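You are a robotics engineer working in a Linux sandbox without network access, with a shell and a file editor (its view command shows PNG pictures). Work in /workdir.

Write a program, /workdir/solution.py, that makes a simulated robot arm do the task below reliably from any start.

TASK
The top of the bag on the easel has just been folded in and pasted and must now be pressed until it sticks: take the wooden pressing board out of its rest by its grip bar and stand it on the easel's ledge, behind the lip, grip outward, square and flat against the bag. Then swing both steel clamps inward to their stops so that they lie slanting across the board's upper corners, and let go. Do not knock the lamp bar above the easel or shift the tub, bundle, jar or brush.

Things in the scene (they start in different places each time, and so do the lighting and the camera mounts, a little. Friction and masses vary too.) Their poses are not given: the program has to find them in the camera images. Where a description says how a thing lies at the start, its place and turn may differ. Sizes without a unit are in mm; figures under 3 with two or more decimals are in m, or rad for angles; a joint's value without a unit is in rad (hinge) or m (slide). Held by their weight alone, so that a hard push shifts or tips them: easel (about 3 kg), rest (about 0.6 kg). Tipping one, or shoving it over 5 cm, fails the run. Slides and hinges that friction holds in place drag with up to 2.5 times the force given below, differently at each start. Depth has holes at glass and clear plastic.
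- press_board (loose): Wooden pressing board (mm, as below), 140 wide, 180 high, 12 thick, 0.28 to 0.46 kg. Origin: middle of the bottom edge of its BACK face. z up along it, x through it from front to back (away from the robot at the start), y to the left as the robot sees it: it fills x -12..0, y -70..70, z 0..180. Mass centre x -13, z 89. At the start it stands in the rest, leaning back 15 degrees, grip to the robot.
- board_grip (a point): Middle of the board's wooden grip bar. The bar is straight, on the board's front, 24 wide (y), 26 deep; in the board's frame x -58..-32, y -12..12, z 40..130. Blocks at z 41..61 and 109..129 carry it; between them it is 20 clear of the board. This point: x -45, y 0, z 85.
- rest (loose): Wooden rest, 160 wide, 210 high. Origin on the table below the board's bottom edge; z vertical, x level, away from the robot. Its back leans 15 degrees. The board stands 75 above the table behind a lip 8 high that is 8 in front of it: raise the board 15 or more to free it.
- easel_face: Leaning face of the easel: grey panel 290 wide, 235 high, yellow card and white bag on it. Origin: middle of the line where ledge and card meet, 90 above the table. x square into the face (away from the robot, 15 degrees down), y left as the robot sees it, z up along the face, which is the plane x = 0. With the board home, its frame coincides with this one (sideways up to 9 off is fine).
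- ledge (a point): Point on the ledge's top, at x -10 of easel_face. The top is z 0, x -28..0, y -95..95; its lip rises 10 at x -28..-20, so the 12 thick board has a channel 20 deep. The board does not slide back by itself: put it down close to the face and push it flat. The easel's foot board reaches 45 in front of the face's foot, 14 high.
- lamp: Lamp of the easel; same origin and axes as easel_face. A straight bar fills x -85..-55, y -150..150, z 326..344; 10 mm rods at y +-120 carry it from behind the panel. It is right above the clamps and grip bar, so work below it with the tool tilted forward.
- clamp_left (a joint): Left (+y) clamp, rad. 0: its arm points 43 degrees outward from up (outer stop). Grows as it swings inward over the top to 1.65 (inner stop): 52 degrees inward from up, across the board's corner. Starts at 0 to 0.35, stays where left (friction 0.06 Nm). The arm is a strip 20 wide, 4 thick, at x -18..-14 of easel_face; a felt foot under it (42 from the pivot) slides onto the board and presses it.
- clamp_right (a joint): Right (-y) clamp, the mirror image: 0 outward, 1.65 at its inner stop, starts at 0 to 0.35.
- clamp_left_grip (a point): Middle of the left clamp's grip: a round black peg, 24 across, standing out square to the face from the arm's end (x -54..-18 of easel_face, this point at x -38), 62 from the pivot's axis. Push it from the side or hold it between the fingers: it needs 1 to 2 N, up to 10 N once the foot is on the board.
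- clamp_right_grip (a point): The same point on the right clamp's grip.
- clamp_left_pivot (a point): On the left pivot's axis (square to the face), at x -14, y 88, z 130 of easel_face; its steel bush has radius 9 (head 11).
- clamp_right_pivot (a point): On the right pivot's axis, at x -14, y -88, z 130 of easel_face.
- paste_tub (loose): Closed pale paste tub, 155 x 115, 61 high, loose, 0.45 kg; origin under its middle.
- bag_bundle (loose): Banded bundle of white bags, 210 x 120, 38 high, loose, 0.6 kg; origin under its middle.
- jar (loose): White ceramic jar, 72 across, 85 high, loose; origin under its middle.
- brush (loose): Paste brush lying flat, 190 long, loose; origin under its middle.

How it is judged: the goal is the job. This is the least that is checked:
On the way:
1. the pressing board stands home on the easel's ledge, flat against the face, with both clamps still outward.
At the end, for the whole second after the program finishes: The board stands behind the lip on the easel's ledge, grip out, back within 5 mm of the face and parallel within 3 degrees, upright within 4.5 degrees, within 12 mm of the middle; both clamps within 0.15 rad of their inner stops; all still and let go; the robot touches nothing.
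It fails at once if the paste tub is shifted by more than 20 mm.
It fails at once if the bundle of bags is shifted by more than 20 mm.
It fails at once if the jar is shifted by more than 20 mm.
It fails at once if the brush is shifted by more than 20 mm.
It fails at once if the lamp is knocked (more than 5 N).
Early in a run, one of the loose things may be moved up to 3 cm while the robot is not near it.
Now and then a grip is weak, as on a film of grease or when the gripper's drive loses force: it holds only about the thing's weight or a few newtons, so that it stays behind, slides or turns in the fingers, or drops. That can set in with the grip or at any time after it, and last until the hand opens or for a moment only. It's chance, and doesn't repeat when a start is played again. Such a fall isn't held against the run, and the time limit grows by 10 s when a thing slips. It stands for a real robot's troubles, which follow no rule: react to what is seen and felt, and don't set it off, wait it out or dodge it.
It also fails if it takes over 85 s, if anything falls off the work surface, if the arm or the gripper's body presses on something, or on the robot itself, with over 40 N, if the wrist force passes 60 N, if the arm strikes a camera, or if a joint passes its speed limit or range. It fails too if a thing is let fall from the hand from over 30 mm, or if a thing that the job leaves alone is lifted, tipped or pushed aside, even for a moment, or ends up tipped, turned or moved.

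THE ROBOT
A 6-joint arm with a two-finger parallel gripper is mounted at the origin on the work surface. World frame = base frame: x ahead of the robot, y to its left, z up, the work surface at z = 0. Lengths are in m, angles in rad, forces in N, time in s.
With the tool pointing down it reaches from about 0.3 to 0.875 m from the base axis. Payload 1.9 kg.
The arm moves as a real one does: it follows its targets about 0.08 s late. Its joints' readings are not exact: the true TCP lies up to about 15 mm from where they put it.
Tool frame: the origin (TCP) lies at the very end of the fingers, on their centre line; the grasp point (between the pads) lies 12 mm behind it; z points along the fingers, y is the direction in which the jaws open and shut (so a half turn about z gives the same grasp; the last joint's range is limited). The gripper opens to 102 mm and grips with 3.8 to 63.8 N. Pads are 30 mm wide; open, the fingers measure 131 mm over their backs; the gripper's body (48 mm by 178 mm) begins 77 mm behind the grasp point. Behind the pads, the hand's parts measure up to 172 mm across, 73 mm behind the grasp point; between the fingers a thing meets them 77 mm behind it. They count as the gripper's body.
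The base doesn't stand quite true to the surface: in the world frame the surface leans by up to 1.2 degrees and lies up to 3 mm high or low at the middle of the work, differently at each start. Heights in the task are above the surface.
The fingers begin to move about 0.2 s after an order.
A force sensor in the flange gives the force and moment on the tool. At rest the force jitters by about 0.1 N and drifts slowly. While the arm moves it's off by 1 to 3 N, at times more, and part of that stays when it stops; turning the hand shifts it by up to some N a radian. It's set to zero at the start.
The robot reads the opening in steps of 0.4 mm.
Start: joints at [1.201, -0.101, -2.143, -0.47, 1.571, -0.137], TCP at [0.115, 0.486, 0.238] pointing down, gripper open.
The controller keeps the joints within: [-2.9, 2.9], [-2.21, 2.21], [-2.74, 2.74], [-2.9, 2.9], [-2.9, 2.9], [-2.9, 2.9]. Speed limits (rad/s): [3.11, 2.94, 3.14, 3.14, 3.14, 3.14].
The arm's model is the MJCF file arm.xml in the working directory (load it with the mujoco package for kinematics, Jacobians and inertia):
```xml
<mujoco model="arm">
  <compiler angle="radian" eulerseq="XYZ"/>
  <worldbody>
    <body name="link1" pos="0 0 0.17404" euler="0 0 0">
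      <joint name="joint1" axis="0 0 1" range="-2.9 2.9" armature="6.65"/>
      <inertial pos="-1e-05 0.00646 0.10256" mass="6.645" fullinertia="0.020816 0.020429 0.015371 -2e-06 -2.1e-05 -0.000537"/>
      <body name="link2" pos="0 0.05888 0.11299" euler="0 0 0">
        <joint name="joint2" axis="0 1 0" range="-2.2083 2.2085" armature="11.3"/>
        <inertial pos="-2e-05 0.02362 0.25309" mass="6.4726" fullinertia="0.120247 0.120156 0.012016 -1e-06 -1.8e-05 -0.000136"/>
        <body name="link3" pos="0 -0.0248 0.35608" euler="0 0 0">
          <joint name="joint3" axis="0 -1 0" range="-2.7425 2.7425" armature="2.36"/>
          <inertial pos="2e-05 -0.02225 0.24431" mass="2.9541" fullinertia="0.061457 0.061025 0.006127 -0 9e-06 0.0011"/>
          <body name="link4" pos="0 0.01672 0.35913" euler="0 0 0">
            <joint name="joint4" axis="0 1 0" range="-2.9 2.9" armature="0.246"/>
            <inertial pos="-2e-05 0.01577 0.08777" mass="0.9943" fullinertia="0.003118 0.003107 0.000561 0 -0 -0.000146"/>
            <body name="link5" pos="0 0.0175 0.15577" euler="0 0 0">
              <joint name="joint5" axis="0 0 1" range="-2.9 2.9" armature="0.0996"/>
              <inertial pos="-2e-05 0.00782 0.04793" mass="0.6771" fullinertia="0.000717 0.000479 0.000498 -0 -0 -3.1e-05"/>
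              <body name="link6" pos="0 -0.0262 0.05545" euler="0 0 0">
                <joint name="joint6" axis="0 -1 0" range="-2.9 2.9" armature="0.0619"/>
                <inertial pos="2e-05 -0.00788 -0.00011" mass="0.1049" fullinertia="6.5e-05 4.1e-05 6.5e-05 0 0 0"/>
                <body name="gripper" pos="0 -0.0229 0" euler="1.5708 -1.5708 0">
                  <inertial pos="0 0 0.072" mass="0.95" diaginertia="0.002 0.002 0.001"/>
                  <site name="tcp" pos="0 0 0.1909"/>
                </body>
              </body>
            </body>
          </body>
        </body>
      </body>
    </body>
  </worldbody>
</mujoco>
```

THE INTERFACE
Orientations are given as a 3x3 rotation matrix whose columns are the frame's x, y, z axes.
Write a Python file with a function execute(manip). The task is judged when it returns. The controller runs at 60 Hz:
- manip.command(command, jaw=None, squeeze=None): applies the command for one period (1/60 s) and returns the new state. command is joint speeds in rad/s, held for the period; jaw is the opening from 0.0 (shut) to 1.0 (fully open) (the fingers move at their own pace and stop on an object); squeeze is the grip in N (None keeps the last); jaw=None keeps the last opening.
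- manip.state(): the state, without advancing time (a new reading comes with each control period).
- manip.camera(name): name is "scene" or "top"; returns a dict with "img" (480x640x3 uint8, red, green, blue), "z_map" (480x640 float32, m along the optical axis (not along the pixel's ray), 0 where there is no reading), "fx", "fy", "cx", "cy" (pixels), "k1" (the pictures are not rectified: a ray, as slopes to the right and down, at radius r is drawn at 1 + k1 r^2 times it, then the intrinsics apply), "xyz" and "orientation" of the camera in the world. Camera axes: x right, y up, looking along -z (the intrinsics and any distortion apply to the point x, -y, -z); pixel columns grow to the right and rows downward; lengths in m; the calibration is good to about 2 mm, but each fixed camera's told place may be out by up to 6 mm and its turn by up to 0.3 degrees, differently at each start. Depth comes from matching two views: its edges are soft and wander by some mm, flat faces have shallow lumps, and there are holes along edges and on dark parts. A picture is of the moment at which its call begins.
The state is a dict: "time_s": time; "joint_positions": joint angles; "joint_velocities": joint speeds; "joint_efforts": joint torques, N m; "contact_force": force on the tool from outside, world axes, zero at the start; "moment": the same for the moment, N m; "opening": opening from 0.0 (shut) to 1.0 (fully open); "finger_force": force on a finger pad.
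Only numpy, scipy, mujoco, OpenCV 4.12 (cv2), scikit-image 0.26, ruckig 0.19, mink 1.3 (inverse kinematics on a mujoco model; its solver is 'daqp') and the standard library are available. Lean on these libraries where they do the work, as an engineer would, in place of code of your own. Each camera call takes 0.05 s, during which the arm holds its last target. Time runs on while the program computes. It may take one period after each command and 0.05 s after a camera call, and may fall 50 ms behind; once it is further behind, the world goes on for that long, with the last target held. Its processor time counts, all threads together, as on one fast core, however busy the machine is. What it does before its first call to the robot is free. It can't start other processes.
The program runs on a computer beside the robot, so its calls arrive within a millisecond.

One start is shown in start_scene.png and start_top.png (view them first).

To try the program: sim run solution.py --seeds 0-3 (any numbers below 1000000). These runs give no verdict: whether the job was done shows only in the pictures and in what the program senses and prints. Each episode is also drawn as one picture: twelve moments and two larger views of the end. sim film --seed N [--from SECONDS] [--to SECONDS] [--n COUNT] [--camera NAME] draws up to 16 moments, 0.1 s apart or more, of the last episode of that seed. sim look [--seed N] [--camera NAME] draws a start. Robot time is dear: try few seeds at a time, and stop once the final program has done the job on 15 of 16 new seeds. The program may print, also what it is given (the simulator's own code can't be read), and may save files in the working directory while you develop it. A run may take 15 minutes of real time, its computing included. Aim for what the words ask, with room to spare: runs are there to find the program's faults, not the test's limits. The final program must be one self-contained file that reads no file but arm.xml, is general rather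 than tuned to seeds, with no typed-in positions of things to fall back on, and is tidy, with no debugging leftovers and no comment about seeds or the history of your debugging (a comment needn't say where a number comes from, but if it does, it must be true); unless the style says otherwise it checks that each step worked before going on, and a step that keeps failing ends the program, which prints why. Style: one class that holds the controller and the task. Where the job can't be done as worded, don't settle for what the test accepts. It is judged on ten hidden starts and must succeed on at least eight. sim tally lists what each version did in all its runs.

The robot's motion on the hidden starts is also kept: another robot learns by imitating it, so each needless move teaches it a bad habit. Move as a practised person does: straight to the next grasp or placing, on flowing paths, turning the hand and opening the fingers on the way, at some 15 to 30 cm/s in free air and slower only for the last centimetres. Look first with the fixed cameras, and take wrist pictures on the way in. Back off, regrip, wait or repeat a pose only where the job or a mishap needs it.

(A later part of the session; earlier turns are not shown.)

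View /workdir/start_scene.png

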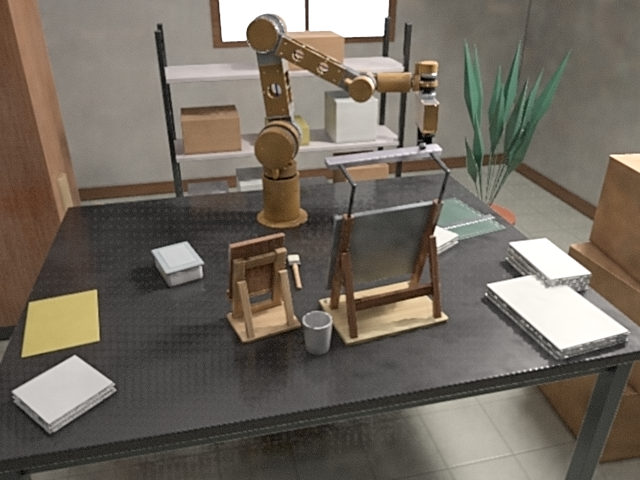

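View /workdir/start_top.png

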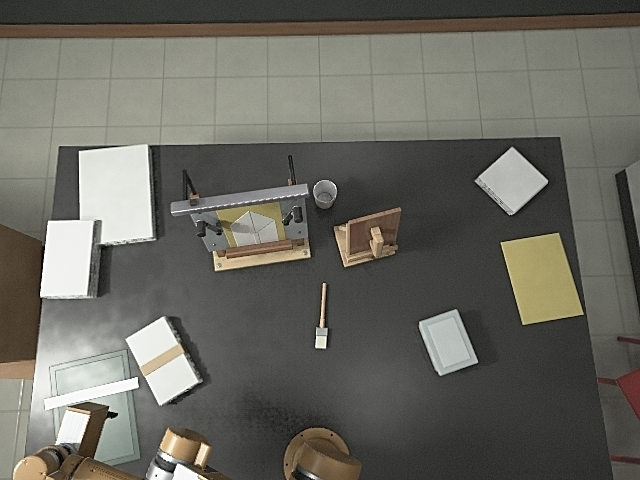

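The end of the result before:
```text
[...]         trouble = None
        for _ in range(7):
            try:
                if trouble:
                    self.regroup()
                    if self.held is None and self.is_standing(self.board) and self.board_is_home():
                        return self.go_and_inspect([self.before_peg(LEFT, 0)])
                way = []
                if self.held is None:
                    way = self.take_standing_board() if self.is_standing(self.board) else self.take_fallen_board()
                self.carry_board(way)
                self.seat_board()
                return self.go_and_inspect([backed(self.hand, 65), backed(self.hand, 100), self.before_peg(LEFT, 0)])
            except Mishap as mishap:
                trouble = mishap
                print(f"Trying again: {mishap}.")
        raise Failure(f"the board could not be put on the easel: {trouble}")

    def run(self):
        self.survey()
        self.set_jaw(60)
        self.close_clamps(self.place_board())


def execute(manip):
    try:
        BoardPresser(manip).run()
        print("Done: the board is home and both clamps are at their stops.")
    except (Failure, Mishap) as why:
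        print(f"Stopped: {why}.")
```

View /workdir/pics/part_4_208.png

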